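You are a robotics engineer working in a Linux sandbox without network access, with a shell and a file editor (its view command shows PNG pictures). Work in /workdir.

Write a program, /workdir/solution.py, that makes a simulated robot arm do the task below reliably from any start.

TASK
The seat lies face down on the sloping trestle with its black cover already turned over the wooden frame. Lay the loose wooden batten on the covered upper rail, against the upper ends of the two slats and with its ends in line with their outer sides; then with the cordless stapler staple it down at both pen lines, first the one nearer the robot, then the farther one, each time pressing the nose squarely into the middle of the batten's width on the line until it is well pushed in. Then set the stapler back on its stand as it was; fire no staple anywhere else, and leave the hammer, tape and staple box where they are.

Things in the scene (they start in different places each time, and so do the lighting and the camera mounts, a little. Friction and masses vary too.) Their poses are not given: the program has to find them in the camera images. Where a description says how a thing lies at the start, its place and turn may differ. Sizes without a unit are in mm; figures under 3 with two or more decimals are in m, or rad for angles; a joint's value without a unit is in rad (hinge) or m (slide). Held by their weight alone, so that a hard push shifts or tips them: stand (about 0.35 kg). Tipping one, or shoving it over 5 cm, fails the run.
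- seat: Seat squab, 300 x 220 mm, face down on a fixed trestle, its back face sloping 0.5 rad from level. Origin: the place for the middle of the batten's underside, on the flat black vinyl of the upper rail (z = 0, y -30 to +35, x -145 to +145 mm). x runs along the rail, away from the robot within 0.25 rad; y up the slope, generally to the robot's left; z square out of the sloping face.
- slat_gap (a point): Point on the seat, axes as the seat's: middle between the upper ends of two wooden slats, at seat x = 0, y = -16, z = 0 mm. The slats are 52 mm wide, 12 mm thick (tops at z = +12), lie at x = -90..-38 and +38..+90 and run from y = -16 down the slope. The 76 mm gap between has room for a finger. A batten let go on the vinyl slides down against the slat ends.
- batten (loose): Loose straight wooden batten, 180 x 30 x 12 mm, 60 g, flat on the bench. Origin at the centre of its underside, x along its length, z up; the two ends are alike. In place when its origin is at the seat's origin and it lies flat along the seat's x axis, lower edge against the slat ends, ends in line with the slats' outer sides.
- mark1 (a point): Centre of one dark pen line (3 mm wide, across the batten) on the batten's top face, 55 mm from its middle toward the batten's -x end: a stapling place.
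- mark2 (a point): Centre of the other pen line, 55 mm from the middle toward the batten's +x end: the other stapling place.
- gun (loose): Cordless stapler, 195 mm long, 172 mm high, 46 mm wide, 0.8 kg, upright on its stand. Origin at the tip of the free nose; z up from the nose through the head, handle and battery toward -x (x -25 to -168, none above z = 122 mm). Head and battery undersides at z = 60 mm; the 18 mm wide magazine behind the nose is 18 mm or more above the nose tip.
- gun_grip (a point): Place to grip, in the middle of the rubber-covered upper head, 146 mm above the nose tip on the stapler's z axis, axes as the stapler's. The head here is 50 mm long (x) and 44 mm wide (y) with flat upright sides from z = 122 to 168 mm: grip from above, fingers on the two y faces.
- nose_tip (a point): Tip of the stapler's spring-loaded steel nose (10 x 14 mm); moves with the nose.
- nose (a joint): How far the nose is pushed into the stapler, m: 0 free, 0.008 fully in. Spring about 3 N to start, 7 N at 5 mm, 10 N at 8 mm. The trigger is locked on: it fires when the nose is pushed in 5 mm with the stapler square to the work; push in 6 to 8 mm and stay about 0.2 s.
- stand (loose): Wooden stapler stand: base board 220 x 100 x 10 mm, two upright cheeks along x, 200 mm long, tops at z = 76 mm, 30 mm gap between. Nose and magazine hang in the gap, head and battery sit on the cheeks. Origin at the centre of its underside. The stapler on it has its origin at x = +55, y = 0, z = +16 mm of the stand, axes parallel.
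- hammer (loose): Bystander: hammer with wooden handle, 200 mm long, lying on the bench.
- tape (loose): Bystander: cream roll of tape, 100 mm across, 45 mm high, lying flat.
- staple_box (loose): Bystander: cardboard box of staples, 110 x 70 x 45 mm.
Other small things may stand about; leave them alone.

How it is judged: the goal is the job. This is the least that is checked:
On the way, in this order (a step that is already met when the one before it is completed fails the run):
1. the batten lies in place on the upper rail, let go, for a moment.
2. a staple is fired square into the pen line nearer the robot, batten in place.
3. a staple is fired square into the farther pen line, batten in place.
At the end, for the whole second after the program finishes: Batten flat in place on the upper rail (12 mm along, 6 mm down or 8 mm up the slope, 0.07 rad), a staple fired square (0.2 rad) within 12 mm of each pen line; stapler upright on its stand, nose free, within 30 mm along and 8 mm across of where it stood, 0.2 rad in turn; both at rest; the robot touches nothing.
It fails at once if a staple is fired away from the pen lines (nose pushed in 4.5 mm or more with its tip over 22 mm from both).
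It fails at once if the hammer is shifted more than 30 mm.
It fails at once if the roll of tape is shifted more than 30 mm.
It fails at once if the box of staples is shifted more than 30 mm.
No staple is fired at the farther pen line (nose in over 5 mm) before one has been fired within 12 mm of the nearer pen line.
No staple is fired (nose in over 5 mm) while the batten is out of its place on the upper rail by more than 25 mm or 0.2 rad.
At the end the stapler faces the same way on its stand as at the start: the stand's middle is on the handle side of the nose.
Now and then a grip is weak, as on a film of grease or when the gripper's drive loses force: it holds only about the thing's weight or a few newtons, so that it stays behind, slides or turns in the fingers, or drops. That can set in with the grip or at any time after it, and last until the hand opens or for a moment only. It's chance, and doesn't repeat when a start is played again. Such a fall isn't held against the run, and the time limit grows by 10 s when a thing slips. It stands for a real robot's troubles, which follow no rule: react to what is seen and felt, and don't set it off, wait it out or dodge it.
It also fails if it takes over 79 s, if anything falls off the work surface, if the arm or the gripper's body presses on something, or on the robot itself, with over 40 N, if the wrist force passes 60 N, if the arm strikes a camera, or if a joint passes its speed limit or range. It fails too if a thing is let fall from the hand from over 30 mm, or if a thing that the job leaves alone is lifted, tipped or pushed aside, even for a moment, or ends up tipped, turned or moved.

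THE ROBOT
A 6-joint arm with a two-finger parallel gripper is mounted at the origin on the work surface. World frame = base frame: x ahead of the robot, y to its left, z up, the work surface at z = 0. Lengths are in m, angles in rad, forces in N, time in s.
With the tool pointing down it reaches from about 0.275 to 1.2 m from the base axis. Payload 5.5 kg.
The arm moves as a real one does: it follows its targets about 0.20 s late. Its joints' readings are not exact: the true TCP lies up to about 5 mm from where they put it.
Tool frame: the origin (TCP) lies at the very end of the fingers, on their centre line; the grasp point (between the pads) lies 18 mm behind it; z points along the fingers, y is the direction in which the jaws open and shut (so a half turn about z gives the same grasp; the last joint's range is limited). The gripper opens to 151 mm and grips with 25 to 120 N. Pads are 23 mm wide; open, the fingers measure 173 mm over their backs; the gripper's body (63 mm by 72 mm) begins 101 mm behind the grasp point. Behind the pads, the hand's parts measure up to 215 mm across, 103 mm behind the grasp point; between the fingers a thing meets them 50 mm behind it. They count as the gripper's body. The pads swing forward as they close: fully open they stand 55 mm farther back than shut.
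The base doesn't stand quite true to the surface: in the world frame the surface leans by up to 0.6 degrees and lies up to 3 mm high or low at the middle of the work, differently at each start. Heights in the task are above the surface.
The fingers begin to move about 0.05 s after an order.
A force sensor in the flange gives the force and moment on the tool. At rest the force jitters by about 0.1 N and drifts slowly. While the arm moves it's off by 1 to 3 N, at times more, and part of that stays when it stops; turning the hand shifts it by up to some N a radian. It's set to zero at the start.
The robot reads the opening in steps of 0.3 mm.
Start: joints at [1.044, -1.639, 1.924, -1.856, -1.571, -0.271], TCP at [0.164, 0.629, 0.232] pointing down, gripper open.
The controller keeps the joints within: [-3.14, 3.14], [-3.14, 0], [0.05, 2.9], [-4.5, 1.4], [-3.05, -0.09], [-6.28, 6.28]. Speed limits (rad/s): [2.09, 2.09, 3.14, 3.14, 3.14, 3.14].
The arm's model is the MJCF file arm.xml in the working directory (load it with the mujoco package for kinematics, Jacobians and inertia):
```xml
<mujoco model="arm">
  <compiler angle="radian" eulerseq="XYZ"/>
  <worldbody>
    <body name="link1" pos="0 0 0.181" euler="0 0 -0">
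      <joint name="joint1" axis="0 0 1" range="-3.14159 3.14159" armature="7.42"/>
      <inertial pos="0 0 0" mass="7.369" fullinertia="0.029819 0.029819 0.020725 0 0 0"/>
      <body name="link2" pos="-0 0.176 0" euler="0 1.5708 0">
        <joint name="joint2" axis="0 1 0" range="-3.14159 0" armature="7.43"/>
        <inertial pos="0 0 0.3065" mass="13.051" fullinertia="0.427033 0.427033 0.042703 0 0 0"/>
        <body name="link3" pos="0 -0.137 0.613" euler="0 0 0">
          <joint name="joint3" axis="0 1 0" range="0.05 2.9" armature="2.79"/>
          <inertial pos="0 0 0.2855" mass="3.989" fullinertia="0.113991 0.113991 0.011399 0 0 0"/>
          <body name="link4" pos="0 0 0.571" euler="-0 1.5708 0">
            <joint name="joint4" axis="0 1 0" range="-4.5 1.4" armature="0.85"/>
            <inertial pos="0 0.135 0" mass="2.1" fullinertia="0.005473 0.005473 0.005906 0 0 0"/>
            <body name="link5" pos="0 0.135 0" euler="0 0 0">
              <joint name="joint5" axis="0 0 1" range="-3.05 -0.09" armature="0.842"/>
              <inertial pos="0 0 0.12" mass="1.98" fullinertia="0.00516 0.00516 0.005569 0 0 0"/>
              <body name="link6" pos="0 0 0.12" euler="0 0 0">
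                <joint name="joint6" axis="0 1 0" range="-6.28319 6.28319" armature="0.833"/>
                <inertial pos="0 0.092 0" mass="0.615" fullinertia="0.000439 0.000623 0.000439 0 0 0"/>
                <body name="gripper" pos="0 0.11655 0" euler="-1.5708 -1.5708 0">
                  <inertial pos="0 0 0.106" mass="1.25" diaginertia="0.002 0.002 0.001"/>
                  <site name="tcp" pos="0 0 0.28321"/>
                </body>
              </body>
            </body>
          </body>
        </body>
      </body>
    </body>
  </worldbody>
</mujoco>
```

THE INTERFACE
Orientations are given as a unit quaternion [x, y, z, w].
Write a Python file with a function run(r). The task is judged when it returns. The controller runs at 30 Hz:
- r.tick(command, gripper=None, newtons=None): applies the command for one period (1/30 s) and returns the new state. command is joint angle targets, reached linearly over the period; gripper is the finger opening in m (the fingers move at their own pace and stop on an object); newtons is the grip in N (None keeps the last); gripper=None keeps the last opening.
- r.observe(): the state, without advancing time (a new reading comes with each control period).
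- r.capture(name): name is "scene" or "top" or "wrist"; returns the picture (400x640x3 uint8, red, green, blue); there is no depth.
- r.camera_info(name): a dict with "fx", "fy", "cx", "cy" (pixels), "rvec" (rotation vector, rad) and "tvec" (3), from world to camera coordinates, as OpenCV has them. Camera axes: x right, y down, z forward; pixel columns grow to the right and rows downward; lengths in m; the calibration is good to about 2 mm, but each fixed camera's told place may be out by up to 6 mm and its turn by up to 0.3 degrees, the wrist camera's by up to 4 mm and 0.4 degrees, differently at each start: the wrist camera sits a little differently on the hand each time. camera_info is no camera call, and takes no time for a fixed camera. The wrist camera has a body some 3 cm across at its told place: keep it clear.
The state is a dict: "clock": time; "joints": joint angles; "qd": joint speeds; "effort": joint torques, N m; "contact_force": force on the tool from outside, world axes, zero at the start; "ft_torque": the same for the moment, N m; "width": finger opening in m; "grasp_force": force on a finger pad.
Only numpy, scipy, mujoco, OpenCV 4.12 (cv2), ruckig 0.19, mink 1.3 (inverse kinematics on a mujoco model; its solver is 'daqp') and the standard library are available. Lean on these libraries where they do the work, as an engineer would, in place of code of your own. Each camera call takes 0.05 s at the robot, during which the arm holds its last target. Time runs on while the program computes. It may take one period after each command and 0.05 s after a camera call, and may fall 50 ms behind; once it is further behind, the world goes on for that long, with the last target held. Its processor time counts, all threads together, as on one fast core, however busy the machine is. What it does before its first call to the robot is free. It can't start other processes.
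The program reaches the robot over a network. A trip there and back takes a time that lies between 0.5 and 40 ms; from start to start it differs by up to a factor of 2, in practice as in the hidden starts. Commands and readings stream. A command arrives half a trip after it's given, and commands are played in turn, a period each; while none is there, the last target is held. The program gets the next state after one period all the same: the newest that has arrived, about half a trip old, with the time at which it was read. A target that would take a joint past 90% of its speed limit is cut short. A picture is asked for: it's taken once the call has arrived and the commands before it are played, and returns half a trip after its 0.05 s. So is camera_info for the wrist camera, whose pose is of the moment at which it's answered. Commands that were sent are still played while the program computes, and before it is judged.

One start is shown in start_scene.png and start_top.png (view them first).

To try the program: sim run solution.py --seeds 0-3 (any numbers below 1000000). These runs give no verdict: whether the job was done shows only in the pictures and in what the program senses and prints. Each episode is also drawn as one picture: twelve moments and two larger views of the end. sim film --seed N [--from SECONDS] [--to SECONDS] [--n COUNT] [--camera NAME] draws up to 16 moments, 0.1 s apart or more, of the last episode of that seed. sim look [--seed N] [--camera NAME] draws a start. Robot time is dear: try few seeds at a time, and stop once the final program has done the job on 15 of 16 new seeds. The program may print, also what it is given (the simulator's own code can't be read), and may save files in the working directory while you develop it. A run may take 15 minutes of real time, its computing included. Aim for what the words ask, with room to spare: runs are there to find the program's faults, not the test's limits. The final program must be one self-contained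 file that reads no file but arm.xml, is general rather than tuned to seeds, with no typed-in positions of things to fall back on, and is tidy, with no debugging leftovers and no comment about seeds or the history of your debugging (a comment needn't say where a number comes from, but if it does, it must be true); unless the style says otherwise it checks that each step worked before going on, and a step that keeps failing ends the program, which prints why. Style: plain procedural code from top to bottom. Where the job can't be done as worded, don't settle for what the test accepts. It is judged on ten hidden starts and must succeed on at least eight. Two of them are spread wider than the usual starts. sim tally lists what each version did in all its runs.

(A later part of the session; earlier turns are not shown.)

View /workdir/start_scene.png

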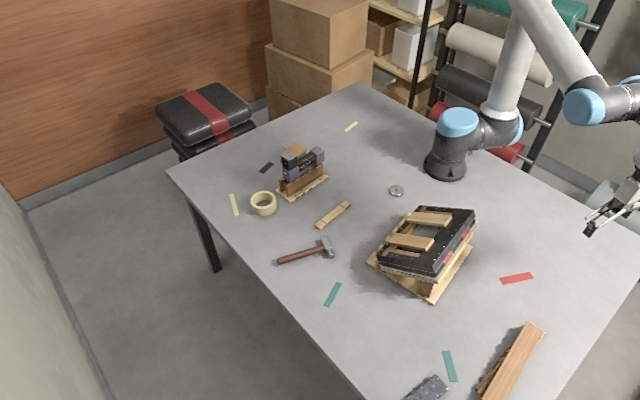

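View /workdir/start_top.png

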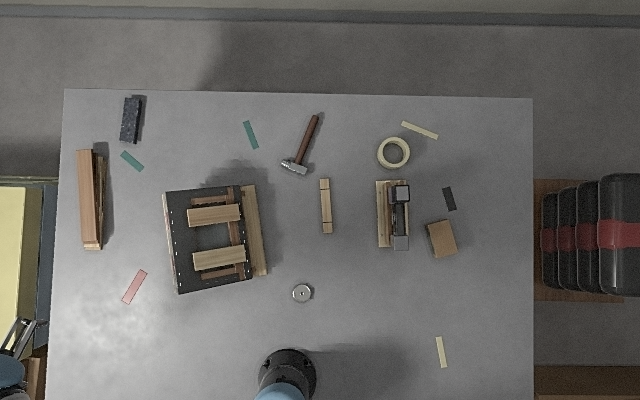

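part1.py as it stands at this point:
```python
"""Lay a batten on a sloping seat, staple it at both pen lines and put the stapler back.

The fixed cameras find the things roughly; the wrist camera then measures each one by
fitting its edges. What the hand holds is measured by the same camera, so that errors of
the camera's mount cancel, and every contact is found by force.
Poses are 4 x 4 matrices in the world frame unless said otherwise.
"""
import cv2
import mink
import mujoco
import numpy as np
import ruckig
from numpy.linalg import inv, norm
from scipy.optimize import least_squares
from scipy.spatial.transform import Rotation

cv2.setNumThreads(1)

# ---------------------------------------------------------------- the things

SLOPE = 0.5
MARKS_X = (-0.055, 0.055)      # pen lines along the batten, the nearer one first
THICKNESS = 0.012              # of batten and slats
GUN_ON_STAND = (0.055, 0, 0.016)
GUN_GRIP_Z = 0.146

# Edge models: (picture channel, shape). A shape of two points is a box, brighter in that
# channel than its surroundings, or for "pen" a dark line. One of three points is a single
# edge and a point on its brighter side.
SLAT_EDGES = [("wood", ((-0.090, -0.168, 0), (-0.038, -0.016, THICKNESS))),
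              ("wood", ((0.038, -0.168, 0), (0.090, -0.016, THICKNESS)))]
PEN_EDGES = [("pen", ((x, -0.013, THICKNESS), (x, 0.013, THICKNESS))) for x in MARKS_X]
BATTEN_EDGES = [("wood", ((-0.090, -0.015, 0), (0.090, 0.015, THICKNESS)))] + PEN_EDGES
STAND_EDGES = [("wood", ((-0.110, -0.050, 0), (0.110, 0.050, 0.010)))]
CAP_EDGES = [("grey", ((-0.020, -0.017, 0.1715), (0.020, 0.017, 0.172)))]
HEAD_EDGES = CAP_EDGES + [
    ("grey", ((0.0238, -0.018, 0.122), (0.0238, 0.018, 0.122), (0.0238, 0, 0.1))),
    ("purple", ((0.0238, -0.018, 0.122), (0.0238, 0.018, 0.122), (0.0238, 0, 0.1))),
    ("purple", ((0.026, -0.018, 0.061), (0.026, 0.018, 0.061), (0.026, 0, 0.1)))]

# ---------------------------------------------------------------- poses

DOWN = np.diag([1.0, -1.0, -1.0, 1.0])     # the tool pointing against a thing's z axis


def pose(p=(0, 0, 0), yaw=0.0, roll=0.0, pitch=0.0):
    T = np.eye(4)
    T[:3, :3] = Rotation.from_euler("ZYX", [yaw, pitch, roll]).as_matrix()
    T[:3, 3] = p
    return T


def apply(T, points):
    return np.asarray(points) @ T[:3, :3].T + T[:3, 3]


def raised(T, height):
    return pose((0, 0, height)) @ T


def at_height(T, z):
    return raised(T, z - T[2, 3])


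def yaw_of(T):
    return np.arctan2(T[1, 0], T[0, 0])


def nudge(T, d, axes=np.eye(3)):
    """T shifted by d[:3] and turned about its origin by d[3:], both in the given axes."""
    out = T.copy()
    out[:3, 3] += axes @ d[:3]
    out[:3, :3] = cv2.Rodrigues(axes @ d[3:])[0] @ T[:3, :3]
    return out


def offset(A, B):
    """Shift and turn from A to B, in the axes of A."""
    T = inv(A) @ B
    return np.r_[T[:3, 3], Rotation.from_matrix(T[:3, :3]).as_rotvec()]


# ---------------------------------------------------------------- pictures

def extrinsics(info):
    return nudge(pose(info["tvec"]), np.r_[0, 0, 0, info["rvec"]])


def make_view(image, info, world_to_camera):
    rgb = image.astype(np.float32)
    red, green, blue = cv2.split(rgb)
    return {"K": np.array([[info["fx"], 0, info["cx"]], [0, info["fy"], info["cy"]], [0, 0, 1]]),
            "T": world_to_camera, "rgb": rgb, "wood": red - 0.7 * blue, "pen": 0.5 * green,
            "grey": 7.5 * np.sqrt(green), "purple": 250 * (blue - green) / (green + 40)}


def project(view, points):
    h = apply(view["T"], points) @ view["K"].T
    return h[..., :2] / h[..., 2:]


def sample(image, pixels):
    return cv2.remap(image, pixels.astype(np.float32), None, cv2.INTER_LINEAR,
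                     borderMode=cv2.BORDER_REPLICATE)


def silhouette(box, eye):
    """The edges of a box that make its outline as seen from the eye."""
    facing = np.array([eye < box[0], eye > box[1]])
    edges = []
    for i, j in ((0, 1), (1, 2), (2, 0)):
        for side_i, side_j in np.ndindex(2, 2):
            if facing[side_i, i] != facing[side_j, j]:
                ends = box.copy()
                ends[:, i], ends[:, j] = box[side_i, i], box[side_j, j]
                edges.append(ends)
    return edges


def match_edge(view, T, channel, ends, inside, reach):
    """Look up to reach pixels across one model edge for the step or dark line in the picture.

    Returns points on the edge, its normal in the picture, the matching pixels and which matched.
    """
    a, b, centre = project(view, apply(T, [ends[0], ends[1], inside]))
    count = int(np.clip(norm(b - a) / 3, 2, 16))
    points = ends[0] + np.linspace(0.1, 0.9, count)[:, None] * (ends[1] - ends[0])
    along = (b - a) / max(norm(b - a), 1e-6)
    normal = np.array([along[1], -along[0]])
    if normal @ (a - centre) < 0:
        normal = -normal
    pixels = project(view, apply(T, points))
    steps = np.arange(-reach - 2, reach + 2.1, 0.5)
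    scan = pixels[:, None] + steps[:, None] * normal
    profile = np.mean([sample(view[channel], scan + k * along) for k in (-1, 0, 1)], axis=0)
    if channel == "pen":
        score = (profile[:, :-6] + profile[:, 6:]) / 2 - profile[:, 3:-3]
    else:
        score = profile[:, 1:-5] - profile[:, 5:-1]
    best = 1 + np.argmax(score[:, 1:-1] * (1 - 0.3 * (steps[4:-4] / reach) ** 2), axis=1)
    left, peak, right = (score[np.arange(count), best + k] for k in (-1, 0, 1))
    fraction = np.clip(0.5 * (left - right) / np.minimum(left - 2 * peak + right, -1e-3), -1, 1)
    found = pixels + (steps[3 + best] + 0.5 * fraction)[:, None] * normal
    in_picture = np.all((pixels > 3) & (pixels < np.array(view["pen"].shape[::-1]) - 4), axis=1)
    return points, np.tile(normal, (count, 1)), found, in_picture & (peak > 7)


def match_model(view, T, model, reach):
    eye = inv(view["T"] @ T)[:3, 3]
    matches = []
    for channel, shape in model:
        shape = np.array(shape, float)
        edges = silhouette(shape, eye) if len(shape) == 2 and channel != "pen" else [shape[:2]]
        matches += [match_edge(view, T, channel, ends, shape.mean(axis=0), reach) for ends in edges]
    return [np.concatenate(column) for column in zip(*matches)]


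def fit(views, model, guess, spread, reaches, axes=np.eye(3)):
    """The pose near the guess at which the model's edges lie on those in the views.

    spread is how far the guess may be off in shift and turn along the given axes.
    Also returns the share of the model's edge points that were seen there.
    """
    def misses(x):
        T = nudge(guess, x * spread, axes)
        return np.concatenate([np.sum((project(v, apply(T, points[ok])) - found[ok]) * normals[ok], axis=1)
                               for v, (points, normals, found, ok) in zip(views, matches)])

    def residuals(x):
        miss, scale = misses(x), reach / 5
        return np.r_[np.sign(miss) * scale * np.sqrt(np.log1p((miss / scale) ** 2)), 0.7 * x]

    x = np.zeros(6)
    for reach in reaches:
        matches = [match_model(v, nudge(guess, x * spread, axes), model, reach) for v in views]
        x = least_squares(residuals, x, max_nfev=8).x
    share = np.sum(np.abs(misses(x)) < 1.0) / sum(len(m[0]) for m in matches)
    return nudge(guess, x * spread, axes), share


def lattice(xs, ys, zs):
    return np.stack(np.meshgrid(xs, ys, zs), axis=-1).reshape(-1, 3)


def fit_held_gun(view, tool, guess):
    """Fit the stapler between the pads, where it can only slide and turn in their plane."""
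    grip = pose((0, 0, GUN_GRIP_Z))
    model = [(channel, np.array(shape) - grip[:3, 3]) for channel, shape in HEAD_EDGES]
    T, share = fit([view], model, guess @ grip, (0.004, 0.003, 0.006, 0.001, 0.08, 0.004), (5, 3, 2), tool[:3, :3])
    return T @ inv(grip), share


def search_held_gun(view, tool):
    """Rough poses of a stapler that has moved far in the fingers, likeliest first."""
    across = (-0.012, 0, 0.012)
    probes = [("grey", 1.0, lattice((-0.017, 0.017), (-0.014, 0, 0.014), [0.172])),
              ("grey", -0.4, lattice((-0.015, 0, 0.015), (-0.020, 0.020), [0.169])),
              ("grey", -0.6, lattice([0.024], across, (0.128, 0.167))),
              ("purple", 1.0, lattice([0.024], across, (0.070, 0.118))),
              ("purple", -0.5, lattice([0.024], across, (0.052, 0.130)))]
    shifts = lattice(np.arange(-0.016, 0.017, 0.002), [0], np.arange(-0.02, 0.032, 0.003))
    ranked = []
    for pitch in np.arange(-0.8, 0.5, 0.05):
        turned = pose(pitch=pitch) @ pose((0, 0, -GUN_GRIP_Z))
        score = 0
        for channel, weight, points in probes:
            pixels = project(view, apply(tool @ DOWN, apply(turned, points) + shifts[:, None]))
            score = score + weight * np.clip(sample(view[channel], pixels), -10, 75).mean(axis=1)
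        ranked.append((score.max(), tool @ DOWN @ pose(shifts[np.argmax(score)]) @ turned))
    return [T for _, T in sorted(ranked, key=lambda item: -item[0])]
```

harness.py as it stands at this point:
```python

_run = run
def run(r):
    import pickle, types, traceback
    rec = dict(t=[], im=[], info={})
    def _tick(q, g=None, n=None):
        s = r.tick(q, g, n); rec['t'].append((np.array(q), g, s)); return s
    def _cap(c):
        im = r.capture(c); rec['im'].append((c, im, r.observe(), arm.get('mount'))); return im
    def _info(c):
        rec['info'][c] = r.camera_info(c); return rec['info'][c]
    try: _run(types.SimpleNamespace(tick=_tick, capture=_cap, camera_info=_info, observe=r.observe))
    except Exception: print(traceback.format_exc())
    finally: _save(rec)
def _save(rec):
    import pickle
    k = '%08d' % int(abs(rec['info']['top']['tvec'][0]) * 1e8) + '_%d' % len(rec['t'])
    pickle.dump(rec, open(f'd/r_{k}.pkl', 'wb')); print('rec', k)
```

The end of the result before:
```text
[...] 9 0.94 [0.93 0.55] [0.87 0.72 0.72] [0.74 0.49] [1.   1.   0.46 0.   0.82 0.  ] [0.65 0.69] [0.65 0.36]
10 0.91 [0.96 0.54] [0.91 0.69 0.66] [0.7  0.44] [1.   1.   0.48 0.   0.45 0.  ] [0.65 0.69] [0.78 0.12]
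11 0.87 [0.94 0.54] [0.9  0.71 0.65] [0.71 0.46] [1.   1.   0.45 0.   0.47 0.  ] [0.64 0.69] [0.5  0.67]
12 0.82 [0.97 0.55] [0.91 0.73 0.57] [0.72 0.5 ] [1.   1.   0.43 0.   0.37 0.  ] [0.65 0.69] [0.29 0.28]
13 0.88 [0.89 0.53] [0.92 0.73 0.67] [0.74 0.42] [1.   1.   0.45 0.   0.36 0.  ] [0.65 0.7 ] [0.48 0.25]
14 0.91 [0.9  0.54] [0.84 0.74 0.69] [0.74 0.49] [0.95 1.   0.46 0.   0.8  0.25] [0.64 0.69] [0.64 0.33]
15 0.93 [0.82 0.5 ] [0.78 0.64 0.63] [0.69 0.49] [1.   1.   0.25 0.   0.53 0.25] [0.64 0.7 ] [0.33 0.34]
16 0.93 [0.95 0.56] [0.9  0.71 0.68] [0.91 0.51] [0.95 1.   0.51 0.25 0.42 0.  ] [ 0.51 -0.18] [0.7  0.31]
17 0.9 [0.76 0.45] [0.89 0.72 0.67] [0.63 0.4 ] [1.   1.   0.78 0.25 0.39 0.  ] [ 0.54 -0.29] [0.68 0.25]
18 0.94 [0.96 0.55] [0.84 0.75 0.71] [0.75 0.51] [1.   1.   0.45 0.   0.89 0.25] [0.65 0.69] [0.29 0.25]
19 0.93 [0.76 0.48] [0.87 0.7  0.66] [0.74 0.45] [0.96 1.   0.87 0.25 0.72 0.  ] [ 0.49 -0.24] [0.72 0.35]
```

```bash
cd /workdir; cat > part3.py <<'E'


# ---------------------------------------------------------------- the arm

DT = 1 / 30
LEAD = 0.07                    # s by which targets run ahead, to take up part of the arm's lag
LINEAR_LIMITS = np.array([0.55, 1.6, 8.0])      # speed, acceleration, jerk
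ANGULAR_LIMITS = np.array([1.3, 3.5, 18.0])
UP = np.array([0.0, 0.0, 1.0])

MODEL = mujoco.MjModel.from_xml_path("arm.xml")
KINEMATICS = mink.Configuration(MODEL)
TCP_TASK = mink.FrameTask("tcp", "site", 1.0, 1.0)

arm = {}                       # the robot, what it was last told and what it last sensed


def fk(q):
    KINEMATICS.update(q)
    return KINEMATICS.get_transform_frame_to_world("tcp", "site").as_matrix()


def ik(T):
    KINEMATICS.update(arm["q"])
    TCP_TASK.set_target(mink.SE3.from_matrix(T))
    for _ in range(2):
        KINEMATICS.integrate_inplace(mink.solve_ik(KINEMATICS, [TCP_TASK], 1.0, "daqp", 1e-9, limits=[]), 1.0)
    return KINEMATICS.q


def tcp():
    return fk(arm["state"]["joints"])


def note(text):
    print(f"{arm['state']['clock']:5.1f} s  {text}")


def tick(target=None):
    """One control period toward a tool pose. A grip that gives way is noted and tightened."""
    q = arm["q"] if target is None else ik(target)
    arm["state"] = arm["robot"].tick(q + LEAD / DT * (q - arm["q"]), arm["opening"], arm["newtons"])
    arm["q"] = q
    if arm["holding"] and not arm["weak"] and arm["state"]["grasp_force"] < 0.7 * arm["newtons"]:
        arm.update(weak=True, newtons=120)
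        note("the grip gives way")
    return arm["state"]


def settle():
    for _ in range(13):
        if np.abs(tick()["joints"] - arm["q"]).max() < 8e-4:
            return


def mean_force(periods):
    return np.mean([tick()["contact_force"] for _ in range(periods)], axis=0)


def timing(step, pace):
    """Jerk-limited progress from 0 to 1 over a shift and turn."""
    limits = np.minimum(LINEAR_LIMITS / max(norm(step[:3]), 1e-4), ANGULAR_LIMITS / max(norm(step[3:]), 1e-4))
    request, trajectory = ruckig.InputParameter(1), ruckig.Trajectory(1)
    request.target_position = [1.0]
    request.max_velocity, request.max_acceleration, request.max_jerk = (limits * pace ** np.arange(1, 4))[:, None].tolist()
    ruckig.Ruckig(1).calculate(request, trajectory)
    return trajectory


def move(*goals, pace=1.0, watch=False):
    """Move the tool through the goals in straight legs with rounded corners.

    With watch, brake and return False if the grip gives way.
    """
    start = fk(arm["q"])
    legs, end, last_duration = [], 0.0, 0.0
    for A, B in zip((start,) + goals, goals):
        step = np.r_[B[:3, 3] - A[:3, 3], Rotation.from_matrix(B[:3, :3] @ A[:3, :3].T).as_rotvec()]
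        progress = timing(step, pace)
        begin = end - 0.4 * min(progress.duration, last_duration)
        legs.append((begin, progress, step))
        end, last_duration = begin + progress.duration, progress.duration
    t, rate = 0.0, 1.0
    while t < end and rate > 0:
        t += rate * DT
        T = start
        for begin, progress, step in legs:
            T = nudge(T, step * progress.at_time(float(np.clip(t - begin, 0, progress.duration)))[0][0])
        tick(T)
        if watch and arm["weak"]:
            rate -= 0.125
    return not (watch and arm["weak"])


def touch(normal, reach, speed, threshold):
    """Creep against a surface's normal until it pushes back, and stay there.

    Returns the tool pose at contact (None without one) and the force felt before it.
    """
    settle()
    free = mean_force(3)
    start = fk(arm["q"])
    sag = (start[:3, 3] - tcp()[:3, 3]) @ normal
    for depth in np.arange(0, reach, speed * DT):
        if (tick(shifted(start, -depth * normal))["contact_force"] - free) @ normal > threshold:
            contact = shifted(start, ((tcp()[:3, 3] - start[:3, 3]) @ normal + sag) * normal)
            arm["q"] = ik(contact)
            return contact, free
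    return None, free


def work_fingers(opening):
    arm["opening"] = opening
    widths = [tick()["width"] for _ in range(6)]
    while abs(widths[-1] - widths[-3]) > 4e-4 and len(widths) < 60:
        widths.append(tick()["width"])


def grasp(width, newtons):
    """Close the fingers and say whether they met a thing of that width."""
    arm["newtons"] = newtons
    work_fingers(0.0)
    arm["holding"] = width
    return abs(arm["state"]["width"] - width) < 0.005


def release(opening):
    arm.update(holding=None, weak=False)
    work_fingers(opening)


def dropped():
    return arm["state"]["width"] < arm["holding"] - 0.007


def look():
    """A view from the wrist camera with the arm at rest."""
    settle()
    image = arm["robot"].capture("wrist")
    arm["state"] = arm["robot"].observe()
    return make_view(image, arm["lens"], inv(tcp() @ arm["mount"]))


def fixed_view(name):
    info = arm["robot"].camera_info(name)
    return make_view(arm["robot"].capture(name), info, extrinsics(info))


# ---------------------------------------------------------------- finding the things

TRAVEL_HEIGHT = 0.27           # of the empty hand, clear of the seat and the stapler


def measure(view, model, guess, spread, enough):
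    """Fit a thing known to a centimetre or two, from several starts if need be; None if unseen."""
    for dx, dy in ((0, 0), (0, 1), (0, -1), (1, 0), (-1, 0), (1, 1), (1, -1), (-1, 1), (-1, -1)):
        T, share = fit([view], model, guess @ pose((0.015 * dx, 0.015 * dy, 0)), spread, (14, 7, 3, 2))
        if share > enough:
            return T
    return None


def shows_pen_lines(view, batten):
    return match_model(view, batten, PEN_EDGES, 1.5)[3].mean() > 0.45


def find_seat(top, scene):
    (score, seat), = search(top, SEAT_TEMPLATE, np.arange(-0.4, 0.41, 0.05))
    seat = raised(seat, SEAT_TEMPLATE[0][1]) @ pose(roll=SLOPE)
    spread = (0.02, 0.02, 0.03, 0.003, 0.003, 0.1)
    seat, share = fit([top], SLAT_EDGES, seat, spread, (5, 3, 2))
    if score < 0.55 or share < 0.6:
        raise RuntimeError("the seat is not to be seen")
    return fit([top, scene], SLAT_EDGES, seat, spread, (6, 4, 2))[0]


def find_stand(top):
    (score, stand), = search(top, STAND_TEMPLATE, np.arange(-1.2, 1.21, 0.06))
    if score < 0.45:
        raise RuntimeError("the stapler's stand is not to be seen")
    return stand


def find_batten_on_bench(top):
    for score, guess in search(top, BATTEN_TEMPLATE, np.arange(-np.pi / 2, np.pi / 2, 0.07), count=8):
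        batten, share = fit([top], BATTEN_EDGES, guess, (0.005, 0.005, 0.003, 0.003, 0.003, 0.05), (3, 2))
        if share > 0.6 and shows_pen_lines(top, batten):
            return batten
    return None


def find_batten_on_rail(view, seat):
    starts = sorted(lattice(np.arange(-0.06, 0.061, 0.02), (0, 0.015), (0, -0.15, 0.15)), key=norm)
    for x, y, yaw in starts:
        batten, share = fit([view], BATTEN_EDGES, seat @ pose((x, y, 0), yaw),
                            (0.01, 0.01, 0.002, 0.003, 0.003, 0.1), (12, 5, 2), seat[:3, :3])
        if share > 0.65 and shows_pen_lines(view, batten):
            return batten
    return None


def in_place(batten, seat, slack=1.0):
    return np.all(np.abs(offset(seat, batten)) < slack * np.array([0.005, 0.004, 0.005, 0.1, 0.05, 0.03]))


def inspect_seat(seat, *via):
    """Look squarely at the slats; returns the seat's pose and the view."""
    move(*via, seat @ pose((-0.03, -0.005, 0.10)) @ DOWN)
    view = look()
    seat = measure(view, SLAT_EDGES, seat, (0.02, 0.02, 0.03, 0.004, 0.004, 0.1), 0.6)
    if seat is None:
        raise RuntimeError("the slats are not to be seen from close by")
    return seat, view


def inspect_stand(stand, *via):
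    """Look down at the stand; returns its pose and that of the stapler on it, or None for that."""
    arm["opening"] = GUN_OPENING
    move(*via, stand @ pose((0.025, 0, 0.25)) @ DOWN)
    view = look()
    stand = measure(view, STAND_EDGES, stand, (0.02, 0.02, 0.006, 0.002, 0.002, 0.1), 0.55)
    if stand is None:
        raise RuntimeError("the stand is not to be seen from close by")
    gun = measure(view, CAP_EDGES, stand @ pose(GUN_ON_STAND), (0.015, 0.006, 0.002, 0.001, 0.001, 0.005), 0.7)
    return stand, gun


def see_held_batten(view, held):
    """The batten's pose in the tool frame, or None if it is not about where it was."""
    tool = tcp()
    batten, share = fit([view], BATTEN_EDGES, tool @ held, (0.003, 0.004, 0.003, 0.001, 0.03, 0.008),
                        (10, 5, 2.5), tool[:3, :3])
    return inv(tool) @ batten if share > 0.35 and not dropped() else None


def see_held_gun():
    """Measure the stapler's pose in the tool frame anew; False if it is not in the hand."""
    view, tool = look(), tcp()
    if dropped():
        return False
    guesses = [tool @ arm["gun"]] + search_held_gun(view, tool)[:3]
    gun, share = max((fit_held_gun(view, tool, guess) for guess in guesses), key=lambda result: result[1])
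    if share > 0.5:
        arm["gun"] = inv(tool) @ gun
    return share > 0.5


# ---------------------------------------------------------------- the batten

BATTEN_WIDTH = 0.030
BATTEN_OPENING = 0.050


def set_batten_down(normal, reach):
    """Lower the batten until it touches, let go and draw back."""
    if not dropped():
        touch(normal, reach, 0.005, 2.5)
    release(BATTEN_OPENING)
    move(shifted(fk(arm["q"]), 0.03 * normal))


def take_batten(batten, along):
    """Grip the batten across its width and lift it a little; returns its pose in the tool frame."""
    normal = batten[:3, 2]
    tool = batten @ pose((along, 0, 0)) @ DOWN
    move(shifted(tool, 0.03 * normal), shifted(tool, 0.002 * normal))
    contact, _ = touch(normal, 0.022, 0.0045, 2.5)
    if contact is None:
        move(shifted(tool, 0.03 * normal))
        return None
    move(shifted(contact, 0.0045 * normal), pace=1.5)       # the pads swing forward as they close
    if not grasp(BATTEN_WIDTH, 40):
        release(BATTEN_OPENING)
        move(shifted(tool, 0.03 * normal))
        return None
    expected = inv(tcp()) @ batten
    move(shifted(fk(arm["q"]), 0.008 * normal), watch=True)
    held = see_held_batten(look(), expected)
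    if held is None or arm["weak"] or abs(held[2, 3] - expected[2, 3]) > 0.006:
        set_batten_down(normal, 0.015)
        return None
    # The pads centre the batten, so what the camera sees off centre is the error of its mount.
    centring = pose((0, -held[1, 3], 0))
    arm["mount"] = centring @ arm["mount"]
    return centring @ held


def carry_batten_to_rail(seat, held, rise):
    """Carry the batten by way of a rise to the rail and lay it just above the slat ends."""
    lifted = fk(arm["q"])
    hover = raised(seat @ DOWN, 0.045)
    if not move(raised(lifted, rise), raised(hover, 0.02), hover, watch=True):
        if norm(tcp()[:2, 3] - lifted[:2, 3]) < 0.02 and not dropped():
            move(raised(lifted, 0.004), pace=0.6)
            set_batten_down(UP, 0.02)
            return
        move(raised(hover, 0.02), hover, pace=1.0 if dropped() else 0.6)
    if dropped():
        release(BATTEN_OPENING)
        return
    view = look()
    seat = fit([view], SLAT_EDGES, seat, (0.005, 0.005, 0.003, 0.002, 0.002, 0.02), (6, 3, 2))[0]
    seen = see_held_batten(view, held)
    doubt = 0.012
    if seen is not None:
        change = offset(held, seen)
        doubt = abs(change[2]) + 0.09 * abs(change[4])
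        held = held @ pose((change[0], 0, 0))
    tool = seat @ pose((0, 0.002, 0.005 + doubt)) @ pose(-offset(DOWN, held)[:3])  @ DOWN
    along = offset(seat, tool)[0]
    tool = shifted(tool, (np.clip(along, -0.022, 0.022) - along) * seat[:3, 0])     # finger in the slat gap
    move(raised(tool, 0.012), tool)
    set_batten_down(seat[:3, 2], 0.02 + 2 * doubt)


def lay_batten(seat, batten):
    """Bring the batten from its rough place on the bench into place; returns the seat's pose and its own."""
    on_rail = False
    for _ in range(5):
        if on_rail:
            held = take_batten(batten, np.clip(offset(batten, seat)[0], -0.07, 0.07))
        else:
            above = batten @ pose((-0.01, 0, 0.08)) @ DOWN
            if norm(tcp()[:2, 3] - above[:2, 3]) > 0.03:
                move(at_height(above, TRAVEL_HEIGHT), above)
            else:
                move(above)
            batten = measure(look(), BATTEN_EDGES, batten, (0.02, 0.02, 0.01, 0.002, 0.002, 0.1), 0.6)
            held = None if batten is None else take_batten(batten, 0)
            if batten is not None and held is None:
                note("the batten did not come up in the fingers")
                continue
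        if held is not None:
            carry_batten_to_rail(seat, held, 0.03 if on_rail else 0.19)
        seat, view = inspect_seat(seat, at_height(fk(arm["q"]), max(tcp()[2, 3], TRAVEL_HEIGHT - 0.04)))
        batten = find_batten_on_rail(view, seat)
        on_rail = batten is not None
        if on_rail and in_place(batten, seat):
            note("the batten is in place")
            return seat, batten
        note("the batten is not in place")
        if not on_rail:
            batten = find_batten_on_bench(fixed_view("top"))
        if batten is None:
            move(arm["aside"])
            settle()
            batten = find_batten_on_bench(fixed_view("top"))
        if batten is None:
            raise RuntimeError("the batten is not to be seen lying face up on the bench or the rail")
    raise RuntimeError("the batten could not be laid in place")


# ---------------------------------------------------------------- the stapler

GUN_WIDTH = 0.044
GUN_OPENING = 0.075
GUN_GRASP = pose((0, 0, GUN_GRIP_Z - 0.023)) @ DOWN      # the tool in the stapler's frame
CLEAR_OF_STAND = 0.095         # lift that takes the nose well above the cheeks


def gun_shift():
    """How far the stapler has slid (m) and turned (rad) in the fingers since it was gripped."""
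    grip = pose((0, 0, GUN_GRIP_Z))
    change = offset(inv(GUN_GRASP) @ grip, arm["gun"] @ grip)
    return norm(change[[0, 2]]), abs(change[4])


def take_gun(gun):
    """Grip the stapler's head and lift it a little; says whether it came up firmly."""
    tool = gun @ GUN_GRASP
    move(raised(tool, 0.06), tool)
    settle()
    arm["gun"] = inv(GUN_GRASP)
    if not grasp(GUN_WIDTH, 100):
        return False
    move(raised(tool, 0.012), watch=True)
    seen = see_held_gun()
    slide, turn = gun_shift()
    return seen and not arm["weak"] and slide < 0.005 and turn < 0.06


def set_gun_down(home):
    """From just over its seat on the stand, lower the stapler until the cheeks bear it and let go."""
    height = offset(home, tcp() @ arm["gun"])[2]
    if height > 0.002 and not dropped():
        move(raised(home, min(height, 0.005)) @ inv(arm["gun"]), pace=0.8)
        touch(UP, 0.016, 0.007, 4.5)
    release(GUN_OPENING)


def carry_gun_to_stand(home, normal):
    """Bring the stapler upright over the stand; False if it was lost on the way."""
    here = fk(arm["q"])
    above = raised(home, CLEAR_OF_STAND) @ inv(arm["gun"])
    if norm(here[:2, 3] - above[:2, 3]) > 0.15:
        move(shifted(here, 0.05 * normal), above, pace=0.9)
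    elif norm(here[:2, 3] - above[:2, 3]) > 0.004:
        move(at_height(here, max(here[2, 3], above[2, 3])), above, pace=0.9)
    for _ in range(3):
        if see_held_gun():
            error = offset(home, tcp() @ arm["gun"])
            if norm(error[:2]) < 0.006 and abs(error[4]) < 0.05:
                return True
            move(raised(home, CLEAR_OF_STAND) @ inv(arm["gun"]), pace=0.8)
    return not dropped()


def firmly_held():
    seen = see_held_gun()
    slide, turn = gun_shift()
    return seen and not arm["weak"] and slide < 0.012 and turn < 0.2


def staple(mark):
    """From a little above a pen line, press the nose into it; says whether the staple was fired."""
    normal = mark[:3, 2]
    for _ in range(3):
        if not firmly_held():
            return False
        move(mark @ pose((0, 0, 0.007)) @ inv(arm["gun"]))
        contact, free = touch(normal, 0.016, 0.017, 2.3)
        if contact is not None and firmly_held():
            miss = offset(mark, tcp() @ arm["gun"])
            if norm(miss[:2]) < 0.005 and abs(miss[2]) < 0.006 and norm(miss[3:5]) < 0.08:
                depth = 0.0068
                for _ in range(3):
                    move(shifted(contact, -depth * normal))
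                    settle()
                    push = (mean_force(6) - free) @ normal
                    if push > 7.7:                          # the nose spring gives 8 N at 6 mm
                        note(f"stapled, {push:.1f} N")
                        return True
                    depth += min(0.003, (9.0 - push) / 1000)
        move(mark @ pose((0, 0, 0.03)) @ inv(arm["gun"]))
    return False


def staple_marks(batten, marks):
    """Carry the stapler from the stand to the pen lines; each one stapled is taken off the list."""
    path = [raised(fk(arm["q"]), CLEAR_OF_STAND), batten @ pose((marks[0], 0, 0.08)) @ inv(arm["gun"])]
    while marks:
        mark = batten @ pose((marks[0], 0, THICKNESS))
        if not move(*path, mark @ pose((0, 0, 0.025)) @ inv(arm["gun"]), pace=0.9, watch=True) or not staple(mark):
            return
        marks.pop(0)
        path = [shifted(fk(arm["q"]), 0.035 * mark[:3, 2])]


def staple_batten(batten, stand):
    """Staple both pen lines and leave the stapler on its stand, gripping it anew after any slip."""
    marks = list(MARKS_X)
    for _ in range(7):
        stand, gun = inspect_stand(stand, at_height(fk(arm["q"]), max(tcp()[2, 3], TRAVEL_HEIGHT - 0.05)))
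        if gun is None:
            raise RuntimeError("the stapler is not upright on its stand")
        home = stand @ pose(GUN_ON_STAND)
        error = offset(home, gun)
        if not marks and abs(error[0]) < 0.012 and abs(error[1]) < 0.004:
            return
        if take_gun(gun):
            if marks:
                staple_marks(batten, marks)
            if not carry_gun_to_stand(home, batten[:3, 2]):
                note("the stapler was dropped")
        else:
            note("the stapler did not come up firmly")
        set_gun_down(home)
    raise RuntimeError("the stapler keeps slipping or missing its place")


# ---------------------------------------------------------------- the job

def run(r):
    state = r.observe()
    arm.update(robot=r, state=state, q=np.array(state["joints"]), opening=BATTEN_OPENING, newtons=40,
               holding=None, weak=False, lens=r.camera_info("wrist"))
    arm["mount"] = inv(extrinsics(arm["lens"]) @ tcp())
    arm["aside"] = at_height(tcp(), 0.30)
    try:
        top, scene = fixed_view("top"), fixed_view("scene")
        tick()
        seat, stand, batten = find_seat(top, scene), find_stand(top), find_batten_on_bench(top)
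        if batten is None:
            raise RuntimeError("the batten is not to be seen")

        seat, _ = inspect_seat(seat, arm["aside"])
        seat, batten = lay_batten(seat, batten)
        staple_batten(batten, stand)

        top = fixed_view("top")
        seat = fit([top], SLAT_EDGES, seat, (0.02, 0.02, 0.005, 0.002, 0.002, 0.02), (5, 3, 2))[0]
        batten, share = fit([top], BATTEN_EDGES, seat, (0.01, 0.005, 0.001, 0.002, 0.002, 0.05), (4, 2), seat[:3, :3])
        if share < 0.5 or not in_place(batten, seat, slack=1.5):
            raise RuntimeError("the batten is no longer in place")
        note("done")
    except RuntimeError as reason:
        note(f"stopped: {reason}")
E
python - <<'E'
s=open('part1.py').read()
s=s.replace('''def raised(T, height):
    return pose((0, 0, height)) @ T
''','''def shifted(T, vector):
    return pose(vector) @ T


def raised(T, height):
    return shifted(T, (0, 0, height))
''')
open('part1.py','w').write(s)
E
cat > harness.py <<'E'

np.set_printoptions(suppress=True, precision=1, linewidth=150)
def _sh(T): return None if T is None else np.r_[T[:3,3]*1000,np.degrees(Rotation.from_matrix(T[:3,:3]).as_euler('ZYX'))]
def _wrap(name, show):
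    f = globals()[name]
    def g(*a, **k):
        out = f(*a, **k); note(name + ' ' + str(show(a, out))); return out
    globals()[name] = g
VERBOSE = False
if VERBOSE:
    _wrap('see_held_batten', lambda a, o: (_sh(a[1]), _sh(o)))
    _wrap('see_held_gun', lambda a, o: (o, _sh(arm['gun'])))
    _wrap('touch', lambda a, o: o[0] is not None)
    _wrap('inspect_stand', lambda a, o: (_sh(o[0]), None if o[1] is None else _sh(inv(o[0]) @ o[1])))
_wrap('in_place', lambda a, o: _sh(inv(a[1]) @ a[0]))
FAULT = None
_run = run
def run(r):
    import pickle, types, traceback
    rec = dict(t=[], im=[], info={})
    def _tick(q, g=None, n=None):
        if FAULT: g = FAULT(g, r.observe())
        s = r.tick(q, g, n); rec['t'].append((np.array(q), g, s)); return s
    def _cap(c):
        im = r.capture(c); rec['im'].append((c, im, r.observe(), arm.get('mount'))); return im
    def _info(c):
        rec['info'][c] = r.camera_info(c); return rec['info'][c]
    try: _run(types.SimpleNamespace(tick=_tick, capture=_cap, camera_info=_info, observe=r.observe))
    except Exception: print(traceback.format_exc())
    finally:
        k = '%08d' % int(abs(rec['info']['top']['tvec'][0]) * 1e8) + '_%d' % len(rec['t'])
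        pickle.dump(rec, open(f'd/r_{k}.pkl', 'wb')); print('rec', k)
E
cat part1.py part2.py part3.py > solution.py; (cat solution.py; sed 's/VERBOSE = False/VERBOSE = True/' harness.py) > try.py; sim run try.py --seeds 9-11
```

```text
seed 9: ran (39.95 s, 1.59 s of it while the program computed)
  peaks (forces smoothed over 0.04 s; joint_speed as a share of its limit): {'wrist_N': 20.47, 'joint_speed': 0.64}
  printed:
      8.6 s  touch True
      9.7 s  see_held_batten (array([ -0.6,   0.1,  -0. ,   0. ,  -0.1, 180. ]), array([  -0.1,    2.1,    5.1,    0.7,    4.8, -180. ]))
     12.1 s  see_held_batten (array([  -0.1,    0. ,    5.1,    0.7,    4.8, -180. ]), array([   0.5,    0. ,    3. ,    0.8,    5.5, -180. ]))
     16.1 s  touch True
     18.1 s  in_place [-0.5 -0.2 -0.6  0.1 -0.1  0. ]
     18.1 s  the batten is in place
     19.9 s  inspect_stand (array([ 368.6, -246.3,    2.9,  -12.8,   -0. ,   -0. ]), array([55.2,  1.3, 16.7,  0. , -0. , -0. ]))
     22.3 s  see_held_gun (np.True_, array([ -1. ,   0.7, 124.3,   0.1,  -0.2, 180. ]))
     25.2 s  see_held_gun (np.True_, array([ -2.2,   0.6, 124.2,   0. ,  -0.7, 180. ]))
     26.7 s  touch True
     27.2 s  see_held_gun (np.True_, array([ -2.1,   0.6, 124.3,  -0. ,  -0.7, 180. ]))
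     27.9 s  stapled, 8.5 N
     29.6 s  see_held_gun (np.True_, array([ -2.4,   0.6, 124.4,  -0. ,  -0.8, 180. ]))
     31.1 s  touch True
     31.5 s  see_held_gun (np.True_, array([ -2.5,   0.6, 124.5,  -0.1,  -0.8, 180. ]))
     32.3 s  stapled, 8.1 N
     34.7 s  see_held_gun (np.True_, array([ -1.4,   0.7, 124.4,   0. ,  -0.4, 180. ]))
     36.9 s  touch True
     38.6 s  inspect_stand (array([ 368.4, -246.1,    3.9,  -12.7,   -0. ,   -0. ]), array([55.6,  0.4, 16. , -0. , -0. ,  0. ]))
     38.6 s  in_place [-0.4 -1.  -0.  -0.3  0.   0. ]
     38.6 s  done
    rec 09765884_1074
seed 10: ran (41.76 s, 1.02 s of it while the program computed)
  peaks (forces smoothed over 0.04 s; joint_speed as a share of its limit): {'wrist_N': 26.25, 'joint_speed': 0.67}
  printed:
      8.6 s  touch True
      9.7 s  see_held_batten (array([ -0.4,   0.4,   2.5,   0. ,  -0. , 180. ]), array([ -0. ,  -2.5,   9.8,   0.1,   0.8, 180. ]))
     11.5 s  touch True
     12.4 s  the batten did not come up in the fingers
     15.6 s  touch True
     16.7 s  see_held_batten (array([ -0.4,   0.4,   2.7,   0. ,  -0. , 180. ]), array([  0.2,  -2.4,   8.9,   0.2,   1.3, 180. ]))
     18.5 s  touch True
     19.4 s  the batten did not come up in the fingers
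     22.6 s  touch True
     23.7 s  see_held_batten (array([ -0.4,   0.4,   2.4,   0. ,  -0. , 180. ]), array([  0.1,  -2.5,   9.8,   0.1,   0.8, 180. ]))
     24.3 s  the grip gives way
     25.7 s  touch True
     26.5 s  the batten did not come up in the fingers
     29.7 s  touch True
     30.7 s  see_held_batten (array([ -0.4,   0.4,   2.7,   0. ,  -0. , 180. ]), array([  0.2,  -2.4,   9.2,   0.1,   1. , 180. ]))
     32.6 s  touch True
     33.4 s  the batten did not come up in the fingers
     36.7 s  touch True
     37.8 s  see_held_batten (array([ -0.4,   0.4,   2.4,   0. ,  -0. , 180. ]), array([  0.1,  -2.4,   9.7,   0. ,   0.8, 180. ]))
     39.6 s  touch True
     40.4 s  the batten did not come up in the fingers
     40.4 s  stopped: the batten could not be laid in place
    rec 13915019_1152
seed 11: ran (39.26 s, 1.54 s of it while the program computed)
  peaks (forces smoothed over 0.04 s; joint_speed as a share of its limit): {'wrist_N': 20.6, 'joint_speed': 0.79}
  printed:
      8.4 s  touch True
      9.6 s  see_held_batten (array([  -0.1,   -0.5,    1.9,   -0. ,   -0. , -179.9]), array([   0.4,    2.2,    6.7,    0.1,    0. , -179.9]))
     12.0 s  see_held_batten (array([   0.4,    0. ,    6.7,    0.1,    0. , -179.9]), array([   0.5,   -0.4,    6.8,    0.1,   -0.1, -180. ]))
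     15.3 s  touch True
     17.4 s  in_place [-0.1 -0.3 -0.2  0.1 -0.1 -0. ]
     17.4 s  the batten is in place
     19.3 s  inspect_stand (array([ 463. , -417.8,   -3.4,   -2.6,   -0. ,    0. ]), array([54.7,  1.7, 18. ,  0. , -0. ,  0. ]))
     21.7 s  see_held_gun (np.True_, array([  0.3,   0.3, 124. ,   0.1,  -0.1, 180. ]))
     24.7 s  see_held_gun (np.True_, array([ -0.5,   0.5, 122.4,   0.1,  -0.6, 180. ]))
     26.1 s  touch True
     26.6 s  see_held_gun (np.True_, array([ -0.2,   0.5, 122.2,   0. ,  -0.5, 180. ]))
     27.4 s  stapled, 8.1 N
     29.0 s  see_held_gun (np.True_, array([ -1.5,   0.5, 123. ,   0. ,  -0.8, 180. ]))
     30.4 s  touch True
     30.9 s  see_held_gun (np.True_, array([ -1.6,   0.4, 123.3,  -0. ,  -0.8, 180. ]))
     31.6 s  stapled, 8.4 N
     34.2 s  see_held_gun (np.True_, array([ -0.2,   0.3, 124.1,   0. ,  -0.2, 180. ]))
     36.1 s  touch True
     37.8 s  inspect_stand (array([ 462.9, -417.6,   -3.3,   -2.6,   -0. ,    0. ]), array([54.6,  0.2, 17.4,  0. , -0. ,  0. ]))
     37.8 s  in_place [ 0.3 -0.4 -0.   0.  -0.   0. ]
     37.8 s  done
    rec 09488703_1052
seed 9 drawn, picture: /workdir/pics/film_40_9.png
seed 10 drawn, picture: /workdir/pics/film_40_10.png
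seed 11 drawn, picture: /workdir/pics/film_40_11.png
3 run
```

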